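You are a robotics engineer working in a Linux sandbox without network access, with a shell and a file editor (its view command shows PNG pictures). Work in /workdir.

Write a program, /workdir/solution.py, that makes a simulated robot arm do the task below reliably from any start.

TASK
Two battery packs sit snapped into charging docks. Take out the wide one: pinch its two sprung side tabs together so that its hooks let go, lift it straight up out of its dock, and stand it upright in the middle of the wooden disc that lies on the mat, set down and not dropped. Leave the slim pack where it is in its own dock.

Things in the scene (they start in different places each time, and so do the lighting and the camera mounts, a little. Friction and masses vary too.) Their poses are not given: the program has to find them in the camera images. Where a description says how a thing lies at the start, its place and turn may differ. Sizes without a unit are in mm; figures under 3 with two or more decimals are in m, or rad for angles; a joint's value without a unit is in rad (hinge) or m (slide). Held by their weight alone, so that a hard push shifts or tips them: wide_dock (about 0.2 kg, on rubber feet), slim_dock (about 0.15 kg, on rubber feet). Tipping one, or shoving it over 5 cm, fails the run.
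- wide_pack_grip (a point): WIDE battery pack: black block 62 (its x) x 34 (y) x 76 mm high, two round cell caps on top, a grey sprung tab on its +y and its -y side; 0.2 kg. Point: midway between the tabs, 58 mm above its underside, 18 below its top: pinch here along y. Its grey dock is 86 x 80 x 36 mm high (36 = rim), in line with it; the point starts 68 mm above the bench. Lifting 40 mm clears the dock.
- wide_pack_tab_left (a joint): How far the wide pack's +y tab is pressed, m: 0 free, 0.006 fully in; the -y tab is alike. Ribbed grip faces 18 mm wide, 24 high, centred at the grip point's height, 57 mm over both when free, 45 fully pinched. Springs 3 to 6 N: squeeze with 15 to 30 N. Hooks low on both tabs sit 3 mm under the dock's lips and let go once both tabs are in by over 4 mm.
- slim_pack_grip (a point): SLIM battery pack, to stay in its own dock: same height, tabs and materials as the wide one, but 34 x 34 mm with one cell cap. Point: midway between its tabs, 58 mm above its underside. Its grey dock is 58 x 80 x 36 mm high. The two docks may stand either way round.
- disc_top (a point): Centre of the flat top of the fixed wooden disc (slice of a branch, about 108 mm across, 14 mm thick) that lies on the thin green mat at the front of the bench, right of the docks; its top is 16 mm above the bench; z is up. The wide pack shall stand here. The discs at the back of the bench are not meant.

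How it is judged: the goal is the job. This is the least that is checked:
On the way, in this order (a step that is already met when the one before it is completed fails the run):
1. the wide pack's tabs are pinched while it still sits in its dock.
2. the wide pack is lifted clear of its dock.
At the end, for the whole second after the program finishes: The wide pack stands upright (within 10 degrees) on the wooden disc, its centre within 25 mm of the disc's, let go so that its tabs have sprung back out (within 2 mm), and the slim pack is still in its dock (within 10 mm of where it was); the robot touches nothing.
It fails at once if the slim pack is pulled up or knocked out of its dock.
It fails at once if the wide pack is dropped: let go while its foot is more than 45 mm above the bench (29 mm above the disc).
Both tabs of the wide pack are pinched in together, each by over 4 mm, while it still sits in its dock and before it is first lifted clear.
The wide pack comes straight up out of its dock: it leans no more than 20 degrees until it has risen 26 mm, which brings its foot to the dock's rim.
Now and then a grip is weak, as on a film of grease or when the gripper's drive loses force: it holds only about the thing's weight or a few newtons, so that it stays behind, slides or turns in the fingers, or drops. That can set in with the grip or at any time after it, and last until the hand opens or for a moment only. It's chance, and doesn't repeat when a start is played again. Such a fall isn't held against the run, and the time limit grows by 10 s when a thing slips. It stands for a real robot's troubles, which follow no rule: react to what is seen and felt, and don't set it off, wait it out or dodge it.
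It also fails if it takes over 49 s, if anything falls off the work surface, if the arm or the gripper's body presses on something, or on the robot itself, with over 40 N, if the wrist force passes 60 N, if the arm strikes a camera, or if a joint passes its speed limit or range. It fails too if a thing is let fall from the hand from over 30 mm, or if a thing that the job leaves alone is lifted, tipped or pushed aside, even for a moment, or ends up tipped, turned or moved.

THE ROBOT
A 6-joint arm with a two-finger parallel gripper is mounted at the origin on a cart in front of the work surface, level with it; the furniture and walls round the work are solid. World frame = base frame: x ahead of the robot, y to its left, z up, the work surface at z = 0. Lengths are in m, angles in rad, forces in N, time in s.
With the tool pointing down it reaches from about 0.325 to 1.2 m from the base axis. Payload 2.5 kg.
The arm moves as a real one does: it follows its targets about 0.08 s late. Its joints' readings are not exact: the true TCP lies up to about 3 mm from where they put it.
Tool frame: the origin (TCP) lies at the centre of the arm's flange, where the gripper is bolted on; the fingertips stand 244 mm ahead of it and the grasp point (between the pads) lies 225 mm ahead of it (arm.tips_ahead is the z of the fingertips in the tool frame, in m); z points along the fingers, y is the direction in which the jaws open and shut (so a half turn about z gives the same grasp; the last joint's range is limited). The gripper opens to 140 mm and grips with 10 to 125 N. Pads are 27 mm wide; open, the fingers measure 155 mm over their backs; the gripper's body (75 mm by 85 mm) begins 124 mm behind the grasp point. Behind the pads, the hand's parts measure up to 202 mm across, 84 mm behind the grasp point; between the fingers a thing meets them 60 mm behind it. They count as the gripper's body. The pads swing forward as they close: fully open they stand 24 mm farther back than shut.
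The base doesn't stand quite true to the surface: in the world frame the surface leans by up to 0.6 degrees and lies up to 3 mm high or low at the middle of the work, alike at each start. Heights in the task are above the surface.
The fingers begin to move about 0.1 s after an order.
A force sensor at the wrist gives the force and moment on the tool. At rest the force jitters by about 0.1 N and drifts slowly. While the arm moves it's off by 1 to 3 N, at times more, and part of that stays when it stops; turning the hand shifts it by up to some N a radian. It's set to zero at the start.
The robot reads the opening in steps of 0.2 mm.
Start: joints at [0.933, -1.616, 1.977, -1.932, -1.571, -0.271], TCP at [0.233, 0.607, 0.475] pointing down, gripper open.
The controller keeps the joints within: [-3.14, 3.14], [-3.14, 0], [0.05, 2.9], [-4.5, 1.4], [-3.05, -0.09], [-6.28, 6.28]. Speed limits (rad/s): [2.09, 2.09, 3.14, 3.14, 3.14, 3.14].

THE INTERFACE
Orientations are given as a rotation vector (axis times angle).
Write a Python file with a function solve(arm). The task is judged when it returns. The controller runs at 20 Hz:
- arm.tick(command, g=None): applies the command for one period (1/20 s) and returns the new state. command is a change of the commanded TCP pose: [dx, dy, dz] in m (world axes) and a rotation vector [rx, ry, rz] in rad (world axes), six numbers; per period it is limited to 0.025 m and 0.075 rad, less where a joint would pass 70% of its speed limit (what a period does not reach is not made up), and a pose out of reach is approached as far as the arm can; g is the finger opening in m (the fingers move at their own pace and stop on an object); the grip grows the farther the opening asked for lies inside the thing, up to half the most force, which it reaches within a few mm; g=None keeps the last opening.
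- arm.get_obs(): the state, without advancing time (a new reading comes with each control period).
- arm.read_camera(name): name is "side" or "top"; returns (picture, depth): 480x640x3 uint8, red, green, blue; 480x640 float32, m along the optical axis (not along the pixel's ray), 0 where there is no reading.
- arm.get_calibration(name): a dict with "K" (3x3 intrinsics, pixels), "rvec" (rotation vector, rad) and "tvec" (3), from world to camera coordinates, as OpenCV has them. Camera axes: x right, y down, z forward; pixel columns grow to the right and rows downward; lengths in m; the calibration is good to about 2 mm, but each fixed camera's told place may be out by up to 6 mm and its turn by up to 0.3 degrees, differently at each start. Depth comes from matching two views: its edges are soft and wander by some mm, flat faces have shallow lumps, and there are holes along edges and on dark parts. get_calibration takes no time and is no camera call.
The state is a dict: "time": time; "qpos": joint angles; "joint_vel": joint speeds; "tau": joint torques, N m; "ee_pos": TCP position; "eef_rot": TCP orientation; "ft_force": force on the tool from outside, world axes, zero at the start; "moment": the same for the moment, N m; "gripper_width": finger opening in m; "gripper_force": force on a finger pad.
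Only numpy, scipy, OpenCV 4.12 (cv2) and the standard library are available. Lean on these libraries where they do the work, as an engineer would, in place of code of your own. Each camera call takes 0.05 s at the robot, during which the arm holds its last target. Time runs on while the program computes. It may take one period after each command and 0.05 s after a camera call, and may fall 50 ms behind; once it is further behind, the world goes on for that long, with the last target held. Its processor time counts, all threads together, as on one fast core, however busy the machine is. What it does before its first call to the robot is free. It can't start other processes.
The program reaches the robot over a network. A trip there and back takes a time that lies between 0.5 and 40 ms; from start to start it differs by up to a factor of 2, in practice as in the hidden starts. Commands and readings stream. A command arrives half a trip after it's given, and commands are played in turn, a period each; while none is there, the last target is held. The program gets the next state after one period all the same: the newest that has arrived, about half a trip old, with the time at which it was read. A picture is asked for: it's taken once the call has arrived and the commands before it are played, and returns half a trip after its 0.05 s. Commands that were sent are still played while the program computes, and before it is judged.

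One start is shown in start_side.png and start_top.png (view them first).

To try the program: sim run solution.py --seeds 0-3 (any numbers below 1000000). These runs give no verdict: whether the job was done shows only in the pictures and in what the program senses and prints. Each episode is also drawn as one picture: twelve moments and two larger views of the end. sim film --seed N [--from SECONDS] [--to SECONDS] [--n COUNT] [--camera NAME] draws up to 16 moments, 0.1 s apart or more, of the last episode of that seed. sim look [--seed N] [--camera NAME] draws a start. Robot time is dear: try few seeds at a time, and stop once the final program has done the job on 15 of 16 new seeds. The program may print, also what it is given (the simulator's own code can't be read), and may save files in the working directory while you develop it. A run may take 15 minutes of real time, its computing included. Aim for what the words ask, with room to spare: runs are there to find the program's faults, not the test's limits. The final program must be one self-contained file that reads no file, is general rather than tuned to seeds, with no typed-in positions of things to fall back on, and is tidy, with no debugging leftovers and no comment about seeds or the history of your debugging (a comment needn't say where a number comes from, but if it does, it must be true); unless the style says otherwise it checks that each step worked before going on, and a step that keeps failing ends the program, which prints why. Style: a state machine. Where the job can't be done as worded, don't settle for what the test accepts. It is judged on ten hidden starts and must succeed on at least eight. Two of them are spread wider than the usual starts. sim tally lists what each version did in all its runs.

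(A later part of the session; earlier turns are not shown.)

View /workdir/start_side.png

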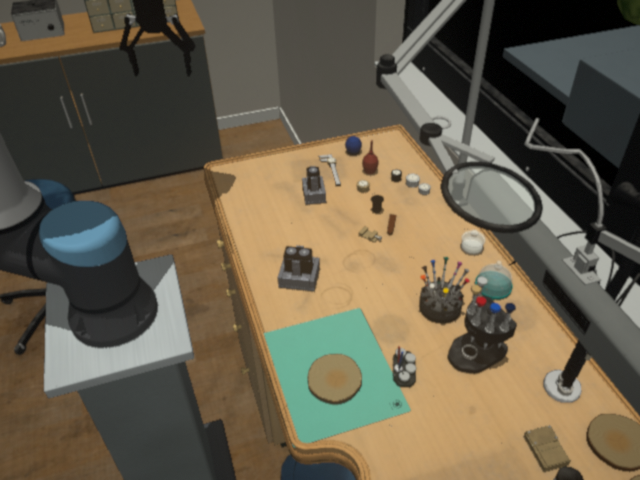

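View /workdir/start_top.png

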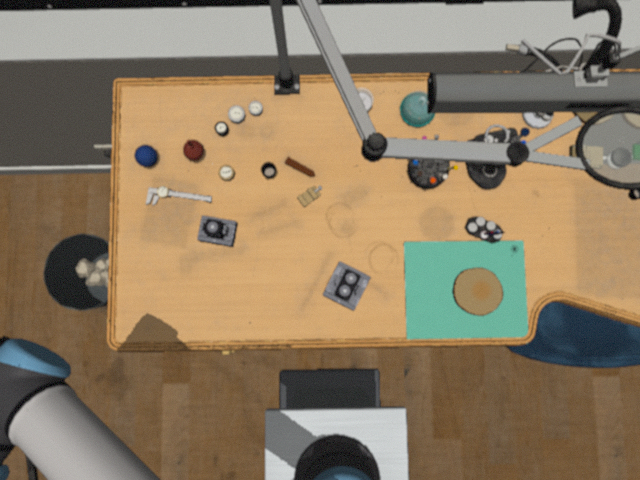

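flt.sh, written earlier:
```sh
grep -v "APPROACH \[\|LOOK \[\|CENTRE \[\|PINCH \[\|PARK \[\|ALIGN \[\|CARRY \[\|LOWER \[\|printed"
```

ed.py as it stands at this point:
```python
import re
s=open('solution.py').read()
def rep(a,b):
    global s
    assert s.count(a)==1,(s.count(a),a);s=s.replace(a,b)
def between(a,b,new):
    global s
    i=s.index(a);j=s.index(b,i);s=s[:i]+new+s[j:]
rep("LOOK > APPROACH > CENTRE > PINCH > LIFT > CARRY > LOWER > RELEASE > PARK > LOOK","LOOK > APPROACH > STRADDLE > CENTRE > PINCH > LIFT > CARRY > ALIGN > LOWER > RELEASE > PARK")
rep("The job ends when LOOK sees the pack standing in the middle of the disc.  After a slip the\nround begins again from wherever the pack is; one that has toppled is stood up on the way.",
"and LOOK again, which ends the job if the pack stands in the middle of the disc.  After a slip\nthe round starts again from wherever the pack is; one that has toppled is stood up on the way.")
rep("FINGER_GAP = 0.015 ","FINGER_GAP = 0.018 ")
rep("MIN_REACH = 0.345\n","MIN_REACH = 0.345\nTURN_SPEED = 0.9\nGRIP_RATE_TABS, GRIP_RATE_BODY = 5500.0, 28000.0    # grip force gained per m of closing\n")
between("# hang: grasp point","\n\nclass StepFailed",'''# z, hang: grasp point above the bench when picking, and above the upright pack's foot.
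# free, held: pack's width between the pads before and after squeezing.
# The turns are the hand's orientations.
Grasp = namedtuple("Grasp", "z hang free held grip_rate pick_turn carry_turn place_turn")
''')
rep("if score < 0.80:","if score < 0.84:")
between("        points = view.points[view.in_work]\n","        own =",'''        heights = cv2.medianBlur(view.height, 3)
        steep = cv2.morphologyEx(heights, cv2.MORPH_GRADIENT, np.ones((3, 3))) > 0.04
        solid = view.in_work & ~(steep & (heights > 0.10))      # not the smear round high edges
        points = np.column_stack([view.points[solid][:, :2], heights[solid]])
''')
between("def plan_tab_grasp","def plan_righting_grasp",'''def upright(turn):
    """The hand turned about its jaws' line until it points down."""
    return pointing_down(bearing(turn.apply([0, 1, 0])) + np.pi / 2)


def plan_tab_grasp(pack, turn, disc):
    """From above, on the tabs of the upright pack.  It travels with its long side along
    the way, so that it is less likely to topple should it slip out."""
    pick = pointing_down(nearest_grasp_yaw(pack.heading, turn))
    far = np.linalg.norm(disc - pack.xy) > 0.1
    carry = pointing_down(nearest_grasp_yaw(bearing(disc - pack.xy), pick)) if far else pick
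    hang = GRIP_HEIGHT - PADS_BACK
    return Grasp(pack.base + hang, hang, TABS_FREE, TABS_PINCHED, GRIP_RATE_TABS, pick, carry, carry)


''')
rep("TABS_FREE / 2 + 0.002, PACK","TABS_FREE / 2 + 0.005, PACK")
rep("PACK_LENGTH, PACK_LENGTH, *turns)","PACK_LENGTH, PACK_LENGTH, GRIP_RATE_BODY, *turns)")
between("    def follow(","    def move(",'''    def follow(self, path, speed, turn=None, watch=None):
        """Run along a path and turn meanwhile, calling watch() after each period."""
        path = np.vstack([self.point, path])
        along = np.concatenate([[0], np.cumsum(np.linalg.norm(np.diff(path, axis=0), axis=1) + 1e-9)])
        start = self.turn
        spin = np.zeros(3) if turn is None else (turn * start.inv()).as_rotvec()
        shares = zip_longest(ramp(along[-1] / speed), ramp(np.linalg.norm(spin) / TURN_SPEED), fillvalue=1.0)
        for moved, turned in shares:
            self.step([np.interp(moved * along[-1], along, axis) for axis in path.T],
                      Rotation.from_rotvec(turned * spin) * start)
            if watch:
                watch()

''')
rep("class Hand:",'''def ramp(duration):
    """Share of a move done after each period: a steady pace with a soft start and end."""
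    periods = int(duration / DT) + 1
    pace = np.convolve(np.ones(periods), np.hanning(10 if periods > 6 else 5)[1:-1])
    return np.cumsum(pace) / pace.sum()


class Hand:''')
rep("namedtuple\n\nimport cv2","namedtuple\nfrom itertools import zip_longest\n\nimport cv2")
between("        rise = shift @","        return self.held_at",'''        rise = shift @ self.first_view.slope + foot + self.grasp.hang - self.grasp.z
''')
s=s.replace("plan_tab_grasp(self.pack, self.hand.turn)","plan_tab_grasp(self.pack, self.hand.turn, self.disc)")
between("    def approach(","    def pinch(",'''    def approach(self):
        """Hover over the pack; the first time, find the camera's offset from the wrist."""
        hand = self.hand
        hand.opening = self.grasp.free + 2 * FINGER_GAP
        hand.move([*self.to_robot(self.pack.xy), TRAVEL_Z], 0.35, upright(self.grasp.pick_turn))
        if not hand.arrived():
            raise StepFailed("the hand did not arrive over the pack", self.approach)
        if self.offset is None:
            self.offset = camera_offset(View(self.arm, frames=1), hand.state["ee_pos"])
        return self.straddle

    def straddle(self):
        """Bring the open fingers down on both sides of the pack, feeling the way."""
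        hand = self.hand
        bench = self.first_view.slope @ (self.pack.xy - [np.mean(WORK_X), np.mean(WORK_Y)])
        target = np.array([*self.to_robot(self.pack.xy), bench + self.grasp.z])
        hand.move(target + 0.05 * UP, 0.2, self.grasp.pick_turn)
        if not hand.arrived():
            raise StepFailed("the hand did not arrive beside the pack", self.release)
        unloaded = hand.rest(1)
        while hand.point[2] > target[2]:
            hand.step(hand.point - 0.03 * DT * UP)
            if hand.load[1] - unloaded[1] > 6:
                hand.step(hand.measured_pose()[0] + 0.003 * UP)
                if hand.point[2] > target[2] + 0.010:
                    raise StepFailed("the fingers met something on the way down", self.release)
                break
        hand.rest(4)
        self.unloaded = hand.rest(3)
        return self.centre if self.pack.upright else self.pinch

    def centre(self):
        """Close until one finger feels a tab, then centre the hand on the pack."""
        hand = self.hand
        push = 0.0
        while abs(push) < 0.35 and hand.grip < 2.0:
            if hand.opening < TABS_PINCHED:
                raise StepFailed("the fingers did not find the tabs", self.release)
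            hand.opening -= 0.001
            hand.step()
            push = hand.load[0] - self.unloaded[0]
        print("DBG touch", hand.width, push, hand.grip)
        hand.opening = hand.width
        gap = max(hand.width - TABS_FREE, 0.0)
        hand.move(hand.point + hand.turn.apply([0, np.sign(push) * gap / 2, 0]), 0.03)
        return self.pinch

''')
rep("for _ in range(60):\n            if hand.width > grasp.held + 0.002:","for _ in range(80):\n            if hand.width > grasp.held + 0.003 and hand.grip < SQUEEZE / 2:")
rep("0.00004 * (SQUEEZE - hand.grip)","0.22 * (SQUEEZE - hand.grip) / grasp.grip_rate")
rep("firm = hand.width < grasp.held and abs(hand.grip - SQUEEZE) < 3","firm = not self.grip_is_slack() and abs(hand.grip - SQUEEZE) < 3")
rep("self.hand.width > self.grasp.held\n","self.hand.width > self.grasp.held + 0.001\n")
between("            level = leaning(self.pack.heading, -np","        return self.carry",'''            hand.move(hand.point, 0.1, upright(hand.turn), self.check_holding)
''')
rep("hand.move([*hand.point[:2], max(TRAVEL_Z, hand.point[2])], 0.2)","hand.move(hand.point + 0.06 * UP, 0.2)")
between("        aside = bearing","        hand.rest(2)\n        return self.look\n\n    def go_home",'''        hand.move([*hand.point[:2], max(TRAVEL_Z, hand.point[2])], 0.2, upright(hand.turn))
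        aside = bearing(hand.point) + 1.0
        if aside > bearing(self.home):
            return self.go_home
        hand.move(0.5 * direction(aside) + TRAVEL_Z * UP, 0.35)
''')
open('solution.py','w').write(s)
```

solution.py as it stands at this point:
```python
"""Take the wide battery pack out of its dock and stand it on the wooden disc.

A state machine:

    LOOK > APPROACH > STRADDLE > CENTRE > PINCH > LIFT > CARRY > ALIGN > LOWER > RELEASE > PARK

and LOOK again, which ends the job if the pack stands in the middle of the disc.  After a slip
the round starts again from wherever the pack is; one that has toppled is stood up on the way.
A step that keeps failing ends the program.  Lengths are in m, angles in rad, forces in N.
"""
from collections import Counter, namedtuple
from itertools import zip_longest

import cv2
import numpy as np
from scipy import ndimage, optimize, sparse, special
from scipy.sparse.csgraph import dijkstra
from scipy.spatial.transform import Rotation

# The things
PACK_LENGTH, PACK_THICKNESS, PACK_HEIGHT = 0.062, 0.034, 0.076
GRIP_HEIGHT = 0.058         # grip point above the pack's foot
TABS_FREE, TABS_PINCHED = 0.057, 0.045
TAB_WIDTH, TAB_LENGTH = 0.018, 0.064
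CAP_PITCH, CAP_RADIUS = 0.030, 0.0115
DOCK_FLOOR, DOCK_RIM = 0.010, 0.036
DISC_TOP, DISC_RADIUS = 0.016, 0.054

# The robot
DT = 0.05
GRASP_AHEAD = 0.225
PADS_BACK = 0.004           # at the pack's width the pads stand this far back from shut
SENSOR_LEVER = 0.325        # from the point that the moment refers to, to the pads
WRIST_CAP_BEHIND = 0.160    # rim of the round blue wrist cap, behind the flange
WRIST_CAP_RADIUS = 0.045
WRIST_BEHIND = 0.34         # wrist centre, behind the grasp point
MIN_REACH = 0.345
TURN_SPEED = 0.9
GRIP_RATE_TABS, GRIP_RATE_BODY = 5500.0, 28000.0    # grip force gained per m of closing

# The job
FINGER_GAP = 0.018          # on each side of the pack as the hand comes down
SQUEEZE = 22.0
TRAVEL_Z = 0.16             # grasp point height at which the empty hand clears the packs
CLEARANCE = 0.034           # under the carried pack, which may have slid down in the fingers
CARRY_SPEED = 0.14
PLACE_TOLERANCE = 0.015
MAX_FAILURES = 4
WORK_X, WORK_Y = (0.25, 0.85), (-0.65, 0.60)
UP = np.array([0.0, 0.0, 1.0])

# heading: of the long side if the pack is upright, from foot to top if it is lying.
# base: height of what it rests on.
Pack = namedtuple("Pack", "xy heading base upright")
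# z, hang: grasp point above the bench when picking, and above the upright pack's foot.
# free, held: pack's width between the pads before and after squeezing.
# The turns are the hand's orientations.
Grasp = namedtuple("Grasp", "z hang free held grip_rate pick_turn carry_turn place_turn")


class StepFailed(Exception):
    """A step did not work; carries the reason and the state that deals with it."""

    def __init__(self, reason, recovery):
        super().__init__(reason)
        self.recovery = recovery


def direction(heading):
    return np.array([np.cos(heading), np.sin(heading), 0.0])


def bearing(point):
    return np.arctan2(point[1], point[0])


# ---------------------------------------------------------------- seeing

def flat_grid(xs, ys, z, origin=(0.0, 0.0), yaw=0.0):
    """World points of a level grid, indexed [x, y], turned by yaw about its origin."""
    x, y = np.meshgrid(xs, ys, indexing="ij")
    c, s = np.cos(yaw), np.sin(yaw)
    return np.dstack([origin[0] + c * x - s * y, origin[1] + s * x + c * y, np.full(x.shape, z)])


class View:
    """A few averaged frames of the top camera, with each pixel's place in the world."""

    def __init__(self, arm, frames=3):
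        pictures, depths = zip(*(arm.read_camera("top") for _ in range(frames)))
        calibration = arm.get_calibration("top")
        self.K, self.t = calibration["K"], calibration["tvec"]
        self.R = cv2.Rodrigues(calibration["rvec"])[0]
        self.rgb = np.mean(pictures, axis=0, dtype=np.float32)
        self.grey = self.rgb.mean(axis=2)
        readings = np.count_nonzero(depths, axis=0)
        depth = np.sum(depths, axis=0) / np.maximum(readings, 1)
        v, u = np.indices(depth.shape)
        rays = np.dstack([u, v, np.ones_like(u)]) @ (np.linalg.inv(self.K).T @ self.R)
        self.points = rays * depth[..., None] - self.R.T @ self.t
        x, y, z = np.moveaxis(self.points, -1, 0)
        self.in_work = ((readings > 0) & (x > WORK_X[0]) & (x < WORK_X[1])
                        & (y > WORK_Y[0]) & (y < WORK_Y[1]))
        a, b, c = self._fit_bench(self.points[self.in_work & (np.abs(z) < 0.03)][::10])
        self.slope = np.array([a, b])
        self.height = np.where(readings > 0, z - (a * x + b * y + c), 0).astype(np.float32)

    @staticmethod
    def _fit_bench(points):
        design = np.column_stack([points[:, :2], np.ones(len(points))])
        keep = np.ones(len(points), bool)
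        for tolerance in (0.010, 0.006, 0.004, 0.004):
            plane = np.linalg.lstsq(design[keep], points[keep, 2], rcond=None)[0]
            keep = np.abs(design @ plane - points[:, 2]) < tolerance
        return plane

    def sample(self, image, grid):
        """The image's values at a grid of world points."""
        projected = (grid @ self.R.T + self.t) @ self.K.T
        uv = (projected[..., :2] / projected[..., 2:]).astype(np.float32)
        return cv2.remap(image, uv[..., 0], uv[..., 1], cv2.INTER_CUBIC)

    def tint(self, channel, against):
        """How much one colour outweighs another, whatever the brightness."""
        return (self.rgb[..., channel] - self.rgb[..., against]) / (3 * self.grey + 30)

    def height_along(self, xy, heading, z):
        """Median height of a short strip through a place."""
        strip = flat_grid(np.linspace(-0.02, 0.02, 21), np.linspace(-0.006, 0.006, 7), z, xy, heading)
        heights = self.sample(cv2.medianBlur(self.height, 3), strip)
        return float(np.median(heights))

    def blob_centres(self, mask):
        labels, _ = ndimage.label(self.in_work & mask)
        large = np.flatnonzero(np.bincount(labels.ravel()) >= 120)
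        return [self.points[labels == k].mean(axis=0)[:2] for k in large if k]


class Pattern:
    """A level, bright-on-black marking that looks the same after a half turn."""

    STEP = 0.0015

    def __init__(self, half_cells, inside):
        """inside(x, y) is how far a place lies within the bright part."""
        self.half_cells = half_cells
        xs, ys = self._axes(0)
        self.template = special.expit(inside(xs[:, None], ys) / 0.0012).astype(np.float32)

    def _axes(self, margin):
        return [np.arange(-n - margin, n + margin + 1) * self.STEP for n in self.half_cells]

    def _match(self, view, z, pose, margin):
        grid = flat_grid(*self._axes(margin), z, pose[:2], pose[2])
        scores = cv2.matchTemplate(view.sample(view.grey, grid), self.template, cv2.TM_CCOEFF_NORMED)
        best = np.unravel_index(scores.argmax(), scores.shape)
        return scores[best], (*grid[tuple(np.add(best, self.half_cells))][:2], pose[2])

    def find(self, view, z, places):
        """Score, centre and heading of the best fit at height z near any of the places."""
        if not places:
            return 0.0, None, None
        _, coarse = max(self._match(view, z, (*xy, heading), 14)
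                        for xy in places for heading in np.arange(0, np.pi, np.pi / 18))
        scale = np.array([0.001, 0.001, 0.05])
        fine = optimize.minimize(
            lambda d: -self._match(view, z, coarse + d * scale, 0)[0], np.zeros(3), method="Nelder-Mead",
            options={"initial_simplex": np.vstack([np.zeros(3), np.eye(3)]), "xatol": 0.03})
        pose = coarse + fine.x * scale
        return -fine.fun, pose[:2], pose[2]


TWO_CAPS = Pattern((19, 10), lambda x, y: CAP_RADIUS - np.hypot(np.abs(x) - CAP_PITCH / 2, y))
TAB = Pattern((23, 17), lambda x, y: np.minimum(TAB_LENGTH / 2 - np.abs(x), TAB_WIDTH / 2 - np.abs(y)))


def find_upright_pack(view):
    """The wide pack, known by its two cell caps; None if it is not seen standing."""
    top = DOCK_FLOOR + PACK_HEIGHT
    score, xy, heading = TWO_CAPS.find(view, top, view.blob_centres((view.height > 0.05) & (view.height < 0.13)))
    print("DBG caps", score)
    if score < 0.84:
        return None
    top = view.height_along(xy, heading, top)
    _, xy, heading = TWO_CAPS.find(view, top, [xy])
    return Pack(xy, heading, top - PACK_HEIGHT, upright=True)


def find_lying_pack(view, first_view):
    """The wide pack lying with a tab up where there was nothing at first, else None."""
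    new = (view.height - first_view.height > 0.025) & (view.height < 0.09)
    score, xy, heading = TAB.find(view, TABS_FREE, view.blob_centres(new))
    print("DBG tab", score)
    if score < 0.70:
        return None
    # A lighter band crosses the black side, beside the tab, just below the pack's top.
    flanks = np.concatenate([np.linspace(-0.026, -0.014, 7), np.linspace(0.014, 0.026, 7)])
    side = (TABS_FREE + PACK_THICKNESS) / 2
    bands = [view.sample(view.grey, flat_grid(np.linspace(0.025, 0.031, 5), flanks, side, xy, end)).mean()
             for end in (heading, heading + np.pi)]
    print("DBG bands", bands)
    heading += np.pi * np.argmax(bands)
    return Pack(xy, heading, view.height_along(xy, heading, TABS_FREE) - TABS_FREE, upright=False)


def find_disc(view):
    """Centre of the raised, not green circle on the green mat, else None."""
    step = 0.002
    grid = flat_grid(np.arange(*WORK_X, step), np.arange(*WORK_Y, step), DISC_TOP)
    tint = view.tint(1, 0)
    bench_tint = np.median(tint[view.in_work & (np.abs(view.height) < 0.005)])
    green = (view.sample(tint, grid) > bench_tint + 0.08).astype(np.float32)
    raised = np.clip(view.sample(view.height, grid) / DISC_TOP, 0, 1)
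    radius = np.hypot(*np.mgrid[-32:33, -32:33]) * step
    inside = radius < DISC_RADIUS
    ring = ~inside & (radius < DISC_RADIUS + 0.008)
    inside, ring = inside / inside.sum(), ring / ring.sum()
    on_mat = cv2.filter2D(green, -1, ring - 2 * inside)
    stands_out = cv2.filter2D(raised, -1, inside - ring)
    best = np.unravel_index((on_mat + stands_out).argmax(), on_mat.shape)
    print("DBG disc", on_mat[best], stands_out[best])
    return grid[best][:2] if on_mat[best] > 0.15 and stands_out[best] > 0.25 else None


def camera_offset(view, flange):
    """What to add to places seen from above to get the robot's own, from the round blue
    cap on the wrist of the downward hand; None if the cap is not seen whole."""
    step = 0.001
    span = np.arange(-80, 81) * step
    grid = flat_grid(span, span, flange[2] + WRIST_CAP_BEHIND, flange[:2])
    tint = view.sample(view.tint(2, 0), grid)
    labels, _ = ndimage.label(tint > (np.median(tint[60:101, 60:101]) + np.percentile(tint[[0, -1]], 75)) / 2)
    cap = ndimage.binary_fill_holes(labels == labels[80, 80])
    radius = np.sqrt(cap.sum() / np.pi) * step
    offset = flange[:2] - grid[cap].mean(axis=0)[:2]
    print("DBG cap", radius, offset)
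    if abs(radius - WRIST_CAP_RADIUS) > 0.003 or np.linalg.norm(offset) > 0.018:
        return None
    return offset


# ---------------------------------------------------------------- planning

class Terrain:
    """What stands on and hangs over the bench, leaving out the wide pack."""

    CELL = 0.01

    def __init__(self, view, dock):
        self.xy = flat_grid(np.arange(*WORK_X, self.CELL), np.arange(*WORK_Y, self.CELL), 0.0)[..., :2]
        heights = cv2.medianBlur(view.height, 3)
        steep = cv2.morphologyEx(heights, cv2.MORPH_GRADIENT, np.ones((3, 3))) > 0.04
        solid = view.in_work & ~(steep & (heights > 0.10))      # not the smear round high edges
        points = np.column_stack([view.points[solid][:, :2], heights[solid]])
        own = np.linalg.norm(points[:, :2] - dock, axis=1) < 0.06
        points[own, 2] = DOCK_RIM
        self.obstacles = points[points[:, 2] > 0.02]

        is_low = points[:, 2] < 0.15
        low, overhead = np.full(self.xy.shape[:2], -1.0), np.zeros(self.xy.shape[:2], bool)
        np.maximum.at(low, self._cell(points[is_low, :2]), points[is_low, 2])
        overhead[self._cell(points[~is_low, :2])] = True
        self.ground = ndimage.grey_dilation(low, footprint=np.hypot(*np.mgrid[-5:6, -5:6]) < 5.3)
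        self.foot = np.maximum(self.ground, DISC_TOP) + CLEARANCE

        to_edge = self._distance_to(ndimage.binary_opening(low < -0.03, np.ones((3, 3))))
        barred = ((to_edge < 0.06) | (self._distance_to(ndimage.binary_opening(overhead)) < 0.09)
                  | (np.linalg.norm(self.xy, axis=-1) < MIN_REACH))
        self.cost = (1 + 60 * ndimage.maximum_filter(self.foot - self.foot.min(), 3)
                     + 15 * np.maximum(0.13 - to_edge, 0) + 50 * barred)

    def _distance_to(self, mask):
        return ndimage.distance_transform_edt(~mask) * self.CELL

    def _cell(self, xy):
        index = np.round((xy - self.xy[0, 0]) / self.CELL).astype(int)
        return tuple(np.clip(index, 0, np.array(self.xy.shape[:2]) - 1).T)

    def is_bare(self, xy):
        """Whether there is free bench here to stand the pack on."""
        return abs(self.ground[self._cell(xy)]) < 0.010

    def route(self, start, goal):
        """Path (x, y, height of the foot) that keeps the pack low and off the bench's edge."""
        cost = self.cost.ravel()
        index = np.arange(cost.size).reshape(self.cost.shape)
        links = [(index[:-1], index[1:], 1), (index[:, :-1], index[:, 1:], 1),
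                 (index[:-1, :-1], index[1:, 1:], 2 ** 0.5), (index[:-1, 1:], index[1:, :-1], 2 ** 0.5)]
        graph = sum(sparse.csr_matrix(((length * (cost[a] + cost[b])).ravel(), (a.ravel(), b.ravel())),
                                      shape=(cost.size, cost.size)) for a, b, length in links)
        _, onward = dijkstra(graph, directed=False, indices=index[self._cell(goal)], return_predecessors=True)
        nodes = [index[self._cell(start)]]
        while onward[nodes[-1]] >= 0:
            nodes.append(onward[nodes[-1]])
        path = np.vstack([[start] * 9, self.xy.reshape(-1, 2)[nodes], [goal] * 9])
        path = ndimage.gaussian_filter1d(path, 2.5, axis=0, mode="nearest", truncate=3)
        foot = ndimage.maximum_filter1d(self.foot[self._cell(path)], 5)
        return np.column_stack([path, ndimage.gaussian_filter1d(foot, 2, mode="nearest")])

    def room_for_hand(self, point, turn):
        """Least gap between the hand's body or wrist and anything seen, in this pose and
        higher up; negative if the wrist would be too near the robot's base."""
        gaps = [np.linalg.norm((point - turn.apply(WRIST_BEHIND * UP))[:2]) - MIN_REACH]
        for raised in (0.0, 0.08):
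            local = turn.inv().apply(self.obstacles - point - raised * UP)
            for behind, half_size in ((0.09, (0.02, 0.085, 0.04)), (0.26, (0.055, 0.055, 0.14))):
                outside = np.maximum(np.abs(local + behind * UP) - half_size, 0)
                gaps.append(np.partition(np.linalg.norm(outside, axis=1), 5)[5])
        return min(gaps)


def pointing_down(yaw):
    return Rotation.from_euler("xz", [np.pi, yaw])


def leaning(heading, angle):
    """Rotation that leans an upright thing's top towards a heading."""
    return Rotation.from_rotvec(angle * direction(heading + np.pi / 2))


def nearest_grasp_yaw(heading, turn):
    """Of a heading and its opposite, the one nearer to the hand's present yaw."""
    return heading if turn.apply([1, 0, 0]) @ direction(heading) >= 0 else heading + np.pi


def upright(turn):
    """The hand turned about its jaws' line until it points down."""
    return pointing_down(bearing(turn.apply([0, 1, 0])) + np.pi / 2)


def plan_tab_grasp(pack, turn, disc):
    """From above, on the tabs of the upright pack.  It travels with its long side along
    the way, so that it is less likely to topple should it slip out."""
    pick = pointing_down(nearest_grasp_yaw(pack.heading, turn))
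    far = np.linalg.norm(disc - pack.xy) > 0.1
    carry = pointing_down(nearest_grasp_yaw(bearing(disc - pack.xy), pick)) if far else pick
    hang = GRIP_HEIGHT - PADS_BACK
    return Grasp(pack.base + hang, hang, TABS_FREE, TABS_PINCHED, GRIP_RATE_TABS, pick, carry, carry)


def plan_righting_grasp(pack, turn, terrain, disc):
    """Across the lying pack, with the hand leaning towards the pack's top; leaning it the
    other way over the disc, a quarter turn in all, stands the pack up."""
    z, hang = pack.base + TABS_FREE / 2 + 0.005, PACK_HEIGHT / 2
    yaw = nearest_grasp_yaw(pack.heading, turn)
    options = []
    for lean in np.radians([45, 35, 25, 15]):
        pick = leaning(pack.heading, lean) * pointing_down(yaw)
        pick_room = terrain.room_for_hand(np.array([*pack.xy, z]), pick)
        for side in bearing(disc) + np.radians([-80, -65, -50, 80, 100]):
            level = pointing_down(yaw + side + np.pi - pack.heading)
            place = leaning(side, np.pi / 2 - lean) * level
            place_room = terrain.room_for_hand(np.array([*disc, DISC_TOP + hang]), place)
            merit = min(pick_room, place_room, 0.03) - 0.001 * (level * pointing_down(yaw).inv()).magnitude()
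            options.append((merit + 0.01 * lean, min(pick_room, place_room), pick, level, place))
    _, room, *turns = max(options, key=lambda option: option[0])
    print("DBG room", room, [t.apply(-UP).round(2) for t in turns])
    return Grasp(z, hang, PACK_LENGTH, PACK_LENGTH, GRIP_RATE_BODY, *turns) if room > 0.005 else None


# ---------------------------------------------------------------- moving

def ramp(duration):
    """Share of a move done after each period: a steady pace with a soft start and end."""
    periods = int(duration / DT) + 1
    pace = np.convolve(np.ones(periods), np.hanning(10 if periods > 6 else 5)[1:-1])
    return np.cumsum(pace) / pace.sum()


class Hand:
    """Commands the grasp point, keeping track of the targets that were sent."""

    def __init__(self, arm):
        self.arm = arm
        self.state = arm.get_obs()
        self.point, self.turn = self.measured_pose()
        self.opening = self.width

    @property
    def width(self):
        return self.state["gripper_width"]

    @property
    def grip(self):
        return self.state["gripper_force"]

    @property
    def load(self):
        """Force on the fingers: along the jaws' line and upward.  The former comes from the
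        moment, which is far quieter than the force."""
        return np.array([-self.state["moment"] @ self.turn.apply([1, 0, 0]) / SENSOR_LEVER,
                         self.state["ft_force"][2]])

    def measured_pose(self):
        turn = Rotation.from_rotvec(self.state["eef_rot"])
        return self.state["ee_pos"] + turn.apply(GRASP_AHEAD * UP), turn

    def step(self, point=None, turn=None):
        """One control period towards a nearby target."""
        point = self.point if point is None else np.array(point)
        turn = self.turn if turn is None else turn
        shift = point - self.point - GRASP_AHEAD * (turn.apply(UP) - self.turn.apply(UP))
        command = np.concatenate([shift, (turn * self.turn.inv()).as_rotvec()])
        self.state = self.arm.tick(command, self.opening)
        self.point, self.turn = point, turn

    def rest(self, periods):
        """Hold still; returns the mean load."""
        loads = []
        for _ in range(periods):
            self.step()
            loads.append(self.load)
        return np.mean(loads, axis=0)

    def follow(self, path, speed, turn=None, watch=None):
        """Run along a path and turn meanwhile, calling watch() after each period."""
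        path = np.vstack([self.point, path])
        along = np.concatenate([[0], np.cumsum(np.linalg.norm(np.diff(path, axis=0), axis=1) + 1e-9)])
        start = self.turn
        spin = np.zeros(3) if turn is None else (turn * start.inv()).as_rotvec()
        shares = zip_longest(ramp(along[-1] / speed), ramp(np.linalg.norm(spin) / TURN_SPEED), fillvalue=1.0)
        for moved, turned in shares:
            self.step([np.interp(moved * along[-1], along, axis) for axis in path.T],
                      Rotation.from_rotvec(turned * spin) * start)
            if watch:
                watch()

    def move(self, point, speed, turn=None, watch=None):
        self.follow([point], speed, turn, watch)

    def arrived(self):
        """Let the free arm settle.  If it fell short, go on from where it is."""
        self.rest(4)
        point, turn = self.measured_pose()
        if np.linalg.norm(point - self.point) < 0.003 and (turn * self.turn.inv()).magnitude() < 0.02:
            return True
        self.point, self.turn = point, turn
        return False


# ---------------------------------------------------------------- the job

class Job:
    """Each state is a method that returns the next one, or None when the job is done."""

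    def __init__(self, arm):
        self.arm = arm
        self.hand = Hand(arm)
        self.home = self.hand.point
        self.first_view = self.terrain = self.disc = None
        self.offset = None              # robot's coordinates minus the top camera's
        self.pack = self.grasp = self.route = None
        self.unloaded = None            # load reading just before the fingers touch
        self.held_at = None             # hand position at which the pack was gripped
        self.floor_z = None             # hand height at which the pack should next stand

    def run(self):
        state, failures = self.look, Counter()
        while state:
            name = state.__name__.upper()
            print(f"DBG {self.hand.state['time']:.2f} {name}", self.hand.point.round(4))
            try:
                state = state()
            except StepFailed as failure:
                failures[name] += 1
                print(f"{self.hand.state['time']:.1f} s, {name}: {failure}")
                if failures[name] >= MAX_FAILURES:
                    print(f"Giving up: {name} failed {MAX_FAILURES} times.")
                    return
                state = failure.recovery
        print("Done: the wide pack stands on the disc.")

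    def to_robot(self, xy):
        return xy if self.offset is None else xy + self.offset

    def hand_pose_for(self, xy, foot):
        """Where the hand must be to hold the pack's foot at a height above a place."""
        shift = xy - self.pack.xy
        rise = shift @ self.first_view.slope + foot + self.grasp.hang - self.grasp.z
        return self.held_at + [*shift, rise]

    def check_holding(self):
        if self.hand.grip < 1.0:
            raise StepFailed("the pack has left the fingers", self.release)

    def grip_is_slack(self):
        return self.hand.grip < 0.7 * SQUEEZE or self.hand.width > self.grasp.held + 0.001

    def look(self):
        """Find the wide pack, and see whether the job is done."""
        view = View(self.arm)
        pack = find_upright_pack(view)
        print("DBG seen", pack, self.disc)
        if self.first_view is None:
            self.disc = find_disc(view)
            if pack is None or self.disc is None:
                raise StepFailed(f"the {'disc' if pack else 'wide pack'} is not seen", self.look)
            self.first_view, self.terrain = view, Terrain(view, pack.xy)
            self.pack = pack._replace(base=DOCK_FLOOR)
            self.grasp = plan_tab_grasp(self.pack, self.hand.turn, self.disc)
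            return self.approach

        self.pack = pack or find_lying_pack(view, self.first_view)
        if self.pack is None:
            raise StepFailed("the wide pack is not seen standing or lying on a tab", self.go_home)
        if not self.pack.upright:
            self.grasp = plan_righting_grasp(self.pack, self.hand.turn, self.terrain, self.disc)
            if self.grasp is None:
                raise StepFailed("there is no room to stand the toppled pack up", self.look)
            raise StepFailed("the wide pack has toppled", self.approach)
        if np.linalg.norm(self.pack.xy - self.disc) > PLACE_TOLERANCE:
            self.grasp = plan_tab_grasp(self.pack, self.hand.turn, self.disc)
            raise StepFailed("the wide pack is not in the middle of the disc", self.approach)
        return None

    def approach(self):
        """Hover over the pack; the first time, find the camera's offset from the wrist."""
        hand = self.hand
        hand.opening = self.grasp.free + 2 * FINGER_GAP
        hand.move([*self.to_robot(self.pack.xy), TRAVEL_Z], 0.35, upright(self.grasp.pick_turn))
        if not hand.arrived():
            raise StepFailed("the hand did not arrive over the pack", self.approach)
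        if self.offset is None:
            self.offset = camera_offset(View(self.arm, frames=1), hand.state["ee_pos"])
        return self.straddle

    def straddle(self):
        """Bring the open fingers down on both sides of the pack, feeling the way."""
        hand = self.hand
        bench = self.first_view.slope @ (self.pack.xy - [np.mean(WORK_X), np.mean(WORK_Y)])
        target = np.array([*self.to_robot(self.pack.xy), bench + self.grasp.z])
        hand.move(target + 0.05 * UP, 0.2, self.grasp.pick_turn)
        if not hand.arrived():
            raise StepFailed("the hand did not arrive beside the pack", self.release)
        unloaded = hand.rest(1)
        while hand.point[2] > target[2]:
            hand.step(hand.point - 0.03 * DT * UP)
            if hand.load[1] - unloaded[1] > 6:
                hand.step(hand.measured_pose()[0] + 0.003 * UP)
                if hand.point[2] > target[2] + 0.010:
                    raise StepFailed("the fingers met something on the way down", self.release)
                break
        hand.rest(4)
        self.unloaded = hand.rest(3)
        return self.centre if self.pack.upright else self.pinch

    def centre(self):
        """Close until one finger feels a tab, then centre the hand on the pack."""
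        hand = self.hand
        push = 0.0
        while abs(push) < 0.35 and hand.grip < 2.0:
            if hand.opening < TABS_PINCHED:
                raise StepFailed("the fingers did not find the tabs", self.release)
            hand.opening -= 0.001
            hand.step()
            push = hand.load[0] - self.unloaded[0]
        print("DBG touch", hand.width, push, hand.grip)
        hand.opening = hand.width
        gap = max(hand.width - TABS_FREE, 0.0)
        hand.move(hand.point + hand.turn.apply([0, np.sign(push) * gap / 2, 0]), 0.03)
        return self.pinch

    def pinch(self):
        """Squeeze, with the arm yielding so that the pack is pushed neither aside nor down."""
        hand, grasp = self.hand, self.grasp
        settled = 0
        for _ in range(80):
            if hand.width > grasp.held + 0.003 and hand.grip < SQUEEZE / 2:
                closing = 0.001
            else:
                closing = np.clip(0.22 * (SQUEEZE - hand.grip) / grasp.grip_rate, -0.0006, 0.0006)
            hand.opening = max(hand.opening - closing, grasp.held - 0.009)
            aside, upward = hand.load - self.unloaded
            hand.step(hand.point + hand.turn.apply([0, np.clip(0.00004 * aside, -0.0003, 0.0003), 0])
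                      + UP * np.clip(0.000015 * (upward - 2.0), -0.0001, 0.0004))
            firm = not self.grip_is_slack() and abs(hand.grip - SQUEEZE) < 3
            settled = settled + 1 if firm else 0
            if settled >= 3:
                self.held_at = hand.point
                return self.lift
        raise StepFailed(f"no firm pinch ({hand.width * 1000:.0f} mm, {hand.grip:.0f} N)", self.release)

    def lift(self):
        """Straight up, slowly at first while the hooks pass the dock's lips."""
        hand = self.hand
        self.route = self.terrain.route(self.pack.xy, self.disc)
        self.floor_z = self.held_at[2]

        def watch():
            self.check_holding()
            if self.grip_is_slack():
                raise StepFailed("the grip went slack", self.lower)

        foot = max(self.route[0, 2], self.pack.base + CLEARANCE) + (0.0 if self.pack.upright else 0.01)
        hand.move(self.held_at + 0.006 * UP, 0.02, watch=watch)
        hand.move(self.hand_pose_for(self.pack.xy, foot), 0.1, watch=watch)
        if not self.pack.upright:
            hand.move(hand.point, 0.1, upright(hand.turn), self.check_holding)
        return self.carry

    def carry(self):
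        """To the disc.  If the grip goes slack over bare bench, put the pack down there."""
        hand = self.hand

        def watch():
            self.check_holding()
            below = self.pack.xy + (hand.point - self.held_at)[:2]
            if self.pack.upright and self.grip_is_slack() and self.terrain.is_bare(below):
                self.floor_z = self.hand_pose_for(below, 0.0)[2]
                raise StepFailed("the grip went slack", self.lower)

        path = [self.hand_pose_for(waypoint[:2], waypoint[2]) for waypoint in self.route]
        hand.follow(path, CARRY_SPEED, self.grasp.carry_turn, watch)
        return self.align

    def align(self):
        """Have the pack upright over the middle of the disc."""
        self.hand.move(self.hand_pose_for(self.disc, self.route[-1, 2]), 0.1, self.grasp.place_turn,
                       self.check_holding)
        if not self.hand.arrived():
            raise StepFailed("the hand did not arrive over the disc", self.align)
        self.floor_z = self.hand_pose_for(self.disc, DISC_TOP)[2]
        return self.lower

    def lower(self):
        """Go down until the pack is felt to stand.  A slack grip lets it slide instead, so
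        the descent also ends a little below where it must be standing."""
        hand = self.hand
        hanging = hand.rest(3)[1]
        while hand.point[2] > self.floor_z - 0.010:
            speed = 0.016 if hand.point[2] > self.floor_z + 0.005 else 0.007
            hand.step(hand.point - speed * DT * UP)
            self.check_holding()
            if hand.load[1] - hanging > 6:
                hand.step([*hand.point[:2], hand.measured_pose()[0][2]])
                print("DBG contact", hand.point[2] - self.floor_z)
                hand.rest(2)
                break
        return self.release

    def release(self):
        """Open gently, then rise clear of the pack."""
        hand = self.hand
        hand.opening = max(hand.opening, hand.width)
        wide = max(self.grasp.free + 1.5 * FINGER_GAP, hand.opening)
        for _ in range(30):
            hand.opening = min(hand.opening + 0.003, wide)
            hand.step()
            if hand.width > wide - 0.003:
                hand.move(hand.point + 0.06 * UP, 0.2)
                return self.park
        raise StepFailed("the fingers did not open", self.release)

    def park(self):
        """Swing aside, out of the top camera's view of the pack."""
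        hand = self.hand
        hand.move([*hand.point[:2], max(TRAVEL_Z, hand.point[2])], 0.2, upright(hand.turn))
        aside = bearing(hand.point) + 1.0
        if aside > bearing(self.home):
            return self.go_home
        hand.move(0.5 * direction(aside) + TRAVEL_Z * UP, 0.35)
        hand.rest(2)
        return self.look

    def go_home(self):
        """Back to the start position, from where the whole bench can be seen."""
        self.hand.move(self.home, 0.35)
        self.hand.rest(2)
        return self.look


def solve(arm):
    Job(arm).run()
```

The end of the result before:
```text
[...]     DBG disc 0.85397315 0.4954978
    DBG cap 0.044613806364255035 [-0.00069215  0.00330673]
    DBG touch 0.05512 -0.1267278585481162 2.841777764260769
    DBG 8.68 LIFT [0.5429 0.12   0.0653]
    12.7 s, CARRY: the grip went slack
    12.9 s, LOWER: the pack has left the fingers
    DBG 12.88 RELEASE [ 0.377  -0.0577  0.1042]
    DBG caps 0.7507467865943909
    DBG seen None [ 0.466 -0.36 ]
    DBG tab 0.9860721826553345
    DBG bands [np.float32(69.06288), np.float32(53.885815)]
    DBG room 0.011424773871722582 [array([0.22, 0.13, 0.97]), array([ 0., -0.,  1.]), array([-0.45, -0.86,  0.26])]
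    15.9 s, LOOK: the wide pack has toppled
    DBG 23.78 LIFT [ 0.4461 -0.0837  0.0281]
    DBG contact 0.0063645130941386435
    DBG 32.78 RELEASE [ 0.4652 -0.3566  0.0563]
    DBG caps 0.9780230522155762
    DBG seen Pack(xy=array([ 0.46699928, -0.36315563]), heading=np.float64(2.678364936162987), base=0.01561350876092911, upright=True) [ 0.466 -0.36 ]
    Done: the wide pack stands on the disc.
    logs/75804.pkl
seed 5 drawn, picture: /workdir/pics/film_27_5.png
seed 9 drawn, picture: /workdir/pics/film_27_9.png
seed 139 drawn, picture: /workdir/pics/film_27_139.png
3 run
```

```bash
cd /workdir; cat > ed2.py <<'E'
exec(open('ed.py').read().split('rep("LOOK >')[0])
between("def plan_tab_grasp","def plan_righting_grasp",'''def plan_tab_grasp(pack, turn):
    """From above, on the tabs of the upright pack."""
    down = pointing_down(nearest_grasp_yaw(pack.heading, turn))
    hang = GRIP_HEIGHT - PADS_BACK
    return Grasp(pack.base + hang, hang, TABS_FREE, TABS_PINCHED, GRIP_RATE_TABS, down, down, down)


''')
s=s.replace("plan_tab_grasp(self.pack, self.hand.turn, self.disc)","plan_tab_grasp(self.pack, self.hand.turn)")
open('solution.py','w').write(s)
E
python3 ed2.py
cat > inj2.py <<'E'
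def inject(s,g):
    if not s.log:s.n=0;return g
    o=s.log[-1][2]
    if s.n==0 and o['gripper_force']>15 and eval(COND):s.n=1
    if s.n==1:
        if g>W:s.n=2
        return W
    return g
E
r(){ (cat solution.py wrap.py inj2.py; echo "COND='$2';W=$3") > dev$1.py; sim run dev$1.py --seeds $1 | sh flt.sh | grep -v "DBG \(caps\|disc\|cap \|bands\)"; }
r 106 'o["ee_pos"][2]>.2925 and o["gripper_force"]>21' .0545
r 123 'o["ee_pos"][2]>.312' .0545
r 135 'o["ee_pos"][1]<-.02' .0535
r 112 'o["ee_pos"][1]<-.0' .062
```

```text
seed 106: ran (34.53 s, 0.43 s of it while the program computed)
  peaks (forces smoothed over 0.04 s; joint_speed as a share of its limit): {'wrist_N': 12.8, 'joint_speed': 0.39}
    DBG seen Pack(xy=array([0.57143758, 0.01324609]), heading=np.float64(0.22165185156610206), base=0.008454573690891268, upright=True) None
    DBG touch 0.055332 -0.08024683118843337 2.850560210645199
    DBG 9.02 LIFT [0.576  0.017  0.0649]
    9.6 s, LIFT: the grip went slack
    9.8 s, LOWER: the pack has left the fingers
    DBG 9.82 RELEASE [0.576 0.017 0.07 ]
    DBG seen Pack(xy=array([0.57159633, 0.01272093]), heading=np.float64(0.2317903454722088), base=0.016500716447830202, upright=True) [ 0.422 -0.262]
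    13.3 s, LOOK: the wide pack is not in the middle of the disc
    DBG touch 0.050244000000000004 -0.7591416886419816 2.03024173155427
    DBG 21.68 LIFT [0.5762 0.0162 0.0687]
    DBG contact 0.002494550448641733
    DBG 29.23 RELEASE [ 0.4266 -0.2585  0.0685]
    DBG seen Pack(xy=array([ 0.42128572, -0.26201407]), heading=np.float64(0.22205597044312755), base=0.013777782559394838, upright=True) [ 0.422 -0.262]
    Done: the wide pack stands on the disc.
    logs/13625.pkl
seed 106 drawn, picture: /workdir/pics/film_28_106.png
1 run
seed 123: ran (37.22 s, 0.33 s of it while the program computed)
  peaks (forces smoothed over 0.04 s; joint_speed as a share of its limit): {'wrist_N': 11.53, 'joint_speed': 0.38}
    DBG seen Pack(xy=array([0.45261443, 0.12260422]), heading=np.float64(0.17456110743803382), base=0.00890533381700516, upright=True) None
    DBG touch 0.05618 -0.37416930333070497 0.8032064605504274
    DBG 8.48 LIFT [0.4507 0.118  0.066 ]
    9.8 s, LIFT: the grip went slack
    DBG contact 0.016597388821686584
    DBG 12.13 RELEASE [0.4507 0.118  0.0826]
    DBG 13.58 GO_HOME [0.4507 0.118  0.16  ]
    DBG seen Pack(xy=array([0.45147692, 0.1233358 ]), heading=np.float64(0.17119087716750617), base=0.028442074894905092, upright=True) [ 0.448 -0.314]
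    15.6 s, LOOK: the wide pack is not in the middle of the disc
    DBG touch 0.05724 2.2956911865958096 1.0538864135742188
    DBG 23.89 LIFT [0.4496 0.1187 0.0827]
    DBG contact 0.001933358967882784
    DBG 31.94 RELEASE [ 0.4461 -0.3187  0.0677]
    DBG seen Pack(xy=array([ 0.44867942, -0.3141325 ]), heading=np.float64(0.19582525202443343), base=0.014410262346267702, upright=True) [ 0.448 -0.314]
    Done: the wide pack stands on the disc.
    logs/26232.pkl
seed 123 drawn, picture: /workdir/pics/film_29_123.png
1 run
seed 135: ran (41.65 s, 0.31 s of it while the program computed)
  peaks (forces smoothed over 0.04 s; joint_speed as a share of its limit): {'wrist_N': 13.68, 'joint_speed': 0.45}
    DBG seen Pack(xy=array([0.58868494, 0.1111758 ]), heading=np.float64(0.26037214771489753), base=0.009113629698753359, upright=True) None
    DBG touch 0.05618 -1.9572146953651381 0.8433664217591286
    DBG 8.70 LIFT [0.5927 0.1134 0.0654]
    13.1 s, CARRY: the grip went slack
    DBG contact -0.003878520772980544
    DBG 17.55 RELEASE [ 0.3947 -0.057   0.0508]
    DBG seen Pack(xy=array([ 0.39010589, -0.06194619]), heading=np.float64(0.26265348345532374), base=0.0009978240132331867, upright=True) [ 0.386 -0.336]
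    20.9 s, LOOK: the wide pack is not in the middle of the disc
    DBG touch 0.05618 0.6556009725352843 0.2778920531272888
    DBG 29.13 LIFT [ 0.394  -0.0597  0.0557]
    DBG contact 0.0013070935603379796
    DBG 36.38 RELEASE [ 0.3899 -0.3337  0.0699]
    DBG seen Pack(xy=array([ 0.38733238, -0.33938964]), heading=np.float64(0.30061026556166576), base=0.016909112572669985, upright=True) [ 0.386 -0.336]
    Done: the wide pack stands on the disc.
    logs/78954.pkl
seed 135 drawn, picture: /workdir/pics/film_30_135.png
1 run
seed 112: stopped at 48.54 s: the program stopped with an error, or used up its computing time (48.54 s, 0.57 s of it while the program computed)
  peaks (forces smoothed over 0.04 s; joint_speed as a share of its limit): {'wrist_N': 9.71, 'joint_speed': 0.49}
    late
    DBG seen Pack(xy=array([0.44805409, 0.25504607]), heading=np.float64(2.687662042770504), base=0.010636602878570559, upright=True) None
    DBG touch 0.065084 -0.7557496064486935 0.3604103811085224
    DBG 8.68 LIFT [0.4477 0.2474 0.0671]
    12.9 s, CARRY: the grip went slack
    13.1 s, LOWER: the pack has left the fingers
    DBG 13.13 RELEASE [ 0.5012 -0.0351  0.1086]
    DBG seen None [ 0.47  -0.186]
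    DBG tab 0.8387426733970642
    DBG room 0.06884541901144504 [array([-0.28, -0.65,  0.71]), array([-0.,  0.,  1.]), array([0.37, 0.6 , 0.71])]
    16.3 s, LOOK: the wide pack has toppled
    26.4 s, PINCH: no firm pinch (69 mm, 22 N)
    DBG 26.45 RELEASE [ 0.4444 -0.0956  0.0273]
    DBG seen None [ 0.47  -0.186]
    DBG tab 0.8262691497802734
    DBG room 0.06884541901144504 [array([-0.28, -0.65,  0.71]), array([-0.,  0.,  1.]), array([0.37, 0.6 , 0.71])]
    30.6 s, LOOK: the wide pack has toppled
    40.3 s, PINCH: no firm pinch (69 mm, 22 N)
    DBG 40.34 RELEASE [ 0.4389 -0.0914  0.0267]
    DBG seen None [ 0.47  -0.186]
    DBG tab 0.8048933744430542
    DBG room 0.06884541901144504 [array([-0.28, -0.65,  0.71]), array([-0.,  0.,  1.]), array([0.37, 0.6 , 0.71])]
    44.5 s, LOOK: the wide pack has toppled
    logs/36485.pkl
seed 112 drawn, picture: /workdir/pics/film_31_112.png
1 run
```

```bash
cd /workdir; cat > ed3.py <<'E'
exec(open('ed.py').read().split('rep("LOOK >')[0])
between("def plan_tab_grasp","def plan_righting_grasp",'''def plan_tab_grasp(pack, turn, terrain):
    """From above, on the tabs of the upright pack.  The hand leans about its jaws' line,
    towards the robot, only if the wrist would come close to something overhead."""
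    hang = GRIP_HEIGHT - PADS_BACK
    point = np.array([*pack.xy, pack.base + hang])
    inward = pack.heading + np.pi * (direction(pack.heading) @ point > 0)
    down = pointing_down(nearest_grasp_yaw(pack.heading, turn))
    pick = max((leaning(inward, lean) * down for lean in np.radians([0, 5, 10, 15])),
               key=lambda option: min(terrain.room_for_hand(point, option), ROOM))
    print("DBG lean", terrain.room_for_hand(point, down), pick.apply(-UP).round(2))
    return Grasp(point[2], hang, TABS_FREE, TABS_PINCHED, GRIP_RATE_TABS, pick, pick, pick)


''')
s=s.replace("plan_tab_grasp(self.pack, self.hand.turn)","plan_tab_grasp(self.pack, self.hand.turn, self.terrain)")
between("        for raised in (0.0","        return min(gaps)",'''        for raised in (0.0, 0.09):
            local = turn.inv().apply(self.obstacles - point - raised * UP)
            knuckles = np.abs(local + 0.09 * UP) - [0.02, 0.085, 0.04]
            body = np.column_stack([np.hypot(local[:, 0], local[:, 1]) - 0.05, np.abs(local[:, 2] + 0.26) - 0.14])
            for outside in (knuckles, body):
                gaps.append(np.partition(np.linalg.norm(np.maximum(outside, 0), axis=1), 5)[5])
''')
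rep("TRAVEL_Z = 0.16 ","TRAVEL_Z = 0.15 ")
rep("CARRY_SPEED =","ROOM = 0.025                # wanted round the hand's body and the wrist\nCARRY_SPEED =")
between("            merit = min(","\n\n# ------",'''            room = min(pick_room, place_room, ROOM)
            spin = (level * pointing_down(yaw).inv()).magnitude()
            options.append((room + 0.01 * lean - 0.001 * spin, room, pick, level, place))
    _, room, *turns = max(options, key=lambda option: option[0])
    print("DBG room", room, [t.apply(-UP).round(2) for t in turns])
    corner_to_corner = np.hypot(PACK_LENGTH, PACK_THICKNESS)
    return Grasp(z, hang, PACK_LENGTH, corner_to_corner, GRIP_RATE_BODY, *turns) if room > 0.005 else None
''')
rep("# free, held: pack's width between the pads before and after squeezing.","# free, held: pack's width between the pads before squeezing, and at most after it.")
rep("def camera_offset(view, flange):","def camera_offset(view, cap_centre):")
rep("cap on the wrist of the downward hand; None","cap on the wrist, whose place the robot knows; None")
rep("flange[2] + WRIST_CAP_BEHIND, flange[:2])","cap_centre[2], cap_centre[:2])")
rep("offset = flange[:2] -","offset = cap_centre[:2] -")
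rep("WRIST_CAP_BEHIND = 0.160    # rim of the round blue wrist cap, behind the flange","WRIST_CAP_BEHIND = 0.385    # rim of the round blue wrist cap, behind the grasp point")
rep('''            self.offset = camera_offset(View(self.arm, frames=1), hand.state["ee_pos"])''','''            cap_centre = hand.point - hand.turn.apply(WRIST_CAP_BEHIND * UP)
            self.offset = camera_offset(View(self.arm, frames=1), cap_centre)''')
rep('''        hand.move([*self.to_robot(self.pack.xy), TRAVEL_Z], 0.35, upright(self.grasp.pick_turn))''','''        turn = self.grasp.pick_turn if self.pack.upright else straightened(self.grasp.pick_turn)
        hand.move([*self.to_robot(self.pack.xy), TRAVEL_Z], 0.35, turn)''')
s=s.replace("def upright(turn)","def straightened(turn)").replace("upright(hand.turn)","straightened(hand.turn)")
between("            if hand.width > grasp.held + 0.003","            aside, upward",'''            if hand.grip > 1.5 * SQUEEZE:
                hand.opening = hand.width - SQUEEZE / GRIP_RATE_BODY
            elif hand.grip < SQUEEZE / 2 and hand.width > TABS_PINCHED + 0.003:
                hand.opening -= 0.001
            else:
                hand.opening -= np.clip(0.22 * (SQUEEZE - hand.grip) / grasp.grip_rate, -0.0006, 0.0006)
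            hand.opening = max(hand.opening, TABS_PINCHED - 0.009)
''')
rep("hand.move(hand.point + 0.06 * UP, 0.2)","hand.move([*hand.point[:2], max(hand.point[2] + 0.06, TRAVEL_Z - 0.02)], 0.2)")
rep('''        hand.move([*hand.point[:2], max(TRAVEL_Z, hand.point[2])], 0.2, straightened(hand.turn))
''','''        if not self.pack.upright:
            hand.move(hand.point, 0.2, straightened(hand.turn))
''')
rep('''        self.pack = pack or find_lying_pack(view, self.first_view)
        if self.pack is None:
            raise StepFailed("the wide pack is not seen standing or lying on a tab", self.go_home)
''','''        pack = pack or find_lying_pack(view, self.first_view)
        if pack is None:
            raise StepFailed("the wide pack is not seen standing or lying on a tab", self.go_home)
        self.pack = pack
''')
open('solution.py','w').write(s)
E
python3 ed3.py
r(){ (cat solution.py wrap.py inj2.py; echo "COND='$2';W=$3") > dev$1.py; sim run dev$1.py --seeds $1 | sh flt.sh | grep -v "DBG \(disc\|bands\)"; }
r 106 'False' .0545
r 112 'o["ee_pos"][1]<-.0' .062
r 7 'o["ee_pos"][1]<0.03' .062
r 8 'o["ee_pos"][1]<-0.24' .062
```

```text
seed 106: ran (22.06 s, 0.3 s of it while the program computed)
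  peaks (forces smoothed over 0.04 s; joint_speed as a share of its limit): {'wrist_N': 11.75, 'joint_speed': 0.42}
    DBG caps 0.9398260712623596
    DBG seen Pack(xy=array([0.57143758, 0.01324609]), heading=np.float64(0.22165185156610206), base=0.008454573690891268, upright=True) None
    DBG lean 0.020942958603554773 [-0.09 -0.02  1.  ]
    DBG cap 0.04536729795859999 [0.00412481 0.00334937]
    DBG touch 0.058088 -0.4320091936168652 0.22288068663328886
    DBG 8.97 LIFT [0.5754 0.0174 0.0649]
    DBG contact -0.001104042374576869
    DBG 17.07 RELEASE [ 0.4259 -0.2578  0.0676]
    DBG caps 0.9749584794044495
    DBG seen Pack(xy=array([ 0.42151982, -0.2624872 ]), heading=np.float64(0.2217783410500307), base=0.01345906162261963, upright=True) [ 0.422 -0.262]
    Done: the wide pack stands on the disc.
    logs/13625.pkl
seed 106 drawn, picture: /workdir/pics/film_32_106.png
1 run
seed 112: stopped at 48.56 s: the program stopped with an error, or used up its computing time (48.56 s, 0.58 s of it while the program computed)
  peaks (forces smoothed over 0.04 s; joint_speed as a share of its limit): {'wrist_N': 9.6, 'joint_speed': 0.49}
    late
    DBG caps 0.972333550453186
    DBG seen Pack(xy=array([0.44805409, 0.25504607]), heading=np.float64(2.687662042770504), base=0.010636602878570559, upright=True) None
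    DBG lean 0.07799999999999999 [-0. -0.  1.]
    DBG cap 0.045741128996626836 [ 0.00152168 -0.00378442]
    DBG touch 0.065084 -0.7332677651619985 0.3520653583109379
    DBG 8.64 LIFT [0.4477 0.2474 0.0671]
    12.9 s, CARRY: the grip went slack
    13.1 s, LOWER: the pack has left the fingers
    DBG 13.09 RELEASE [ 0.5012 -0.0351  0.1086]
    DBG caps 0.7478724122047424
    DBG seen None [ 0.47  -0.186]
    DBG tab 0.835308849811554
    DBG room 0.025 [array([-0.3 , -0.64,  0.71]), array([-0.,  0.,  1.]), array([0.37, 0.6 , 0.71])]
    16.1 s, LOOK: the wide pack has toppled
    26.3 s, PINCH: no firm pinch (68 mm, 38 N)
    DBG 26.33 RELEASE [ 0.4437 -0.0954  0.0278]
    DBG caps 0.750022292137146
    DBG seen None [ 0.47  -0.186]
    DBG tab 0.8196775913238525
    DBG room 0.025 [array([-0.29, -0.64,  0.71]), array([-0.,  0.,  1.]), array([0.37, 0.6 , 0.71])]
    30.7 s, LOOK: the wide pack has toppled
    40.5 s, PINCH: no firm pinch (62 mm, 6 N)
    DBG 40.48 RELEASE [ 0.4393 -0.0911  0.0261]
    DBG caps 0.7574502825737
    DBG seen None [ 0.47  -0.186]
    DBG tab 0.9808712601661682
    DBG room 0.025 [array([-0.3 , -0.64,  0.71]), array([-0.,  0.,  1.]), array([0.37, 0.6 , 0.71])]
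    45.0 s, LOOK: the wide pack has toppled
    logs/36485.pkl
seed 112 drawn, picture: /workdir/pics/film_33_112.png
1 run
seed 7: stopped at 48.52 s: the program stopped with an error, or used up its computing time (48.52 s, 0.79 s of it while the program computed)
  peaks (forces smoothed over 0.04 s; joint_speed as a share of its limit): {'wrist_N': 10.46, 'joint_speed': 0.58}
    late
    DBG caps 0.9817560911178589
    DBG seen Pack(xy=array([0.46043277, 0.16454587]), heading=np.float64(0.0637209034197428), base=0.011453216314315798, upright=True) None
    DBG lean 0.06633606933402685 [-0.  0.  1.]
    DBG cap 0.04575852304562479 [0.0018983  0.00119504]
    DBG touch 0.058088 0.5786708513338937 0.22925790399312973
    DBG 8.36 LIFT [0.4624 0.1654 0.066 ]
    11.4 s, CARRY: the grip went slack
    11.6 s, LOWER: the pack has left the fingers
    DBG 11.61 RELEASE [ 0.4296 -0.0033  0.104 ]
    DBG caps 0.7327109575271606
    DBG seen None [ 0.424 -0.258]
    DBG tab 0.9670576453208923
    DBG room 0.025 [array([-0.01, -0.71,  0.71]), array([-0.,  0.,  1.]), array([0.26, 0.66, 0.71])]
    14.5 s, LOOK: the wide pack has toppled
    24.7 s, PINCH: no firm pinch (61 mm, 56 N)
    DBG 24.73 RELEASE [ 0.419  -0.0949  0.0259]
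    DBG caps 0.7127261161804199
    DBG seen None [ 0.424 -0.258]
    DBG tab 0.9623641967773438
    DBG room 0.025 [array([-0.01, -0.71,  0.71]), array([-0.,  0.,  1.]), array([0.26, 0.66, 0.71])]
    29.2 s, LOOK: the wide pack has toppled
    39.0 s, PINCH: no firm pinch (61 mm, 56 N)
    DBG 39.05 RELEASE [ 0.4235 -0.0942  0.0257]
    DBG caps 0.7353464365005493
    DBG seen None [ 0.424 -0.258]
    DBG tab 0.9697336554527283
    DBG room 0.025 [array([-0.02, -0.71,  0.71]), array([-0.,  0.,  1.]), array([0.26, 0.66, 0.71])]
    43.5 s, LOOK: the wide pack has toppled
    logs/74099.pkl
seed 7 drawn, picture: /workdir/pics/film_34_7.png
1 run
seed 8: stopped at 48.55 s: the program stopped with an error, or used up its computing time (48.55 s, 0.59 s of it while the program computed)
  peaks (forces smoothed over 0.04 s; joint_speed as a share of its limit): {'wrist_N': 10.37, 'joint_speed': 0.43}
    late
    DBG caps 0.985335648059845
    DBG seen Pack(xy=array([0.44389064, 0.28575081]), heading=np.float64(0.28857508419497835), base=0.010585812270641329, upright=True) None
    DBG lean 0.07799999999999999 [-0.  0.  1.]
    DBG cap 0.04576895630201246 [0.00039705 0.00340359]
    DBG touch 0.061268 0.6259663069732738 0.3211562242358923
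    DBG 8.07 LIFT [0.4448 0.2873 0.0674]
    14.1 s, CARRY: the pack has left the fingers
    DBG 14.07 RELEASE [ 0.4309 -0.2865  0.1066]
    DBG caps 0.7384207844734192
    DBG seen None [ 0.428 -0.34 ]
    DBG tab 0.9808423519134521
    DBG room 0.025 [array([-0.12,  0.23,  0.97]), array([0., 0., 1.]), array([ 0.03, -0.97,  0.26])]
    17.2 s, LOOK: the wide pack has toppled
    26.7 s, PINCH: no firm pinch (61 mm, 50 N)
    DBG 26.71 RELEASE [ 0.4055 -0.2117  0.0269]
    DBG caps 0.7385057806968689
    DBG seen None [ 0.428 -0.34 ]
    DBG tab 0.9817661046981812
    DBG room 0.025 [array([-0.12,  0.23,  0.97]), array([0., 0., 1.]), array([ 0.03, -0.97,  0.26])]
    30.4 s, LOOK: the wide pack has toppled
    39.7 s, PINCH: no firm pinch (61 mm, 50 N)
    DBG 39.70 RELEASE [ 0.4056 -0.2115  0.0272]
    DBG caps 0.7414590716362
    DBG seen None [ 0.428 -0.34 ]
    DBG tab 0.9824232459068298
    DBG room 0.025 [array([-0.12,  0.23,  0.97]), array([0., 0., 1.]), array([ 0.03, -0.97,  0.26])]
    43.4 s, LOOK: the wide pack has toppled
    logs/77233.pkl
seed 8 drawn, picture: /workdir/pics/film_35_8.png
1 run
```

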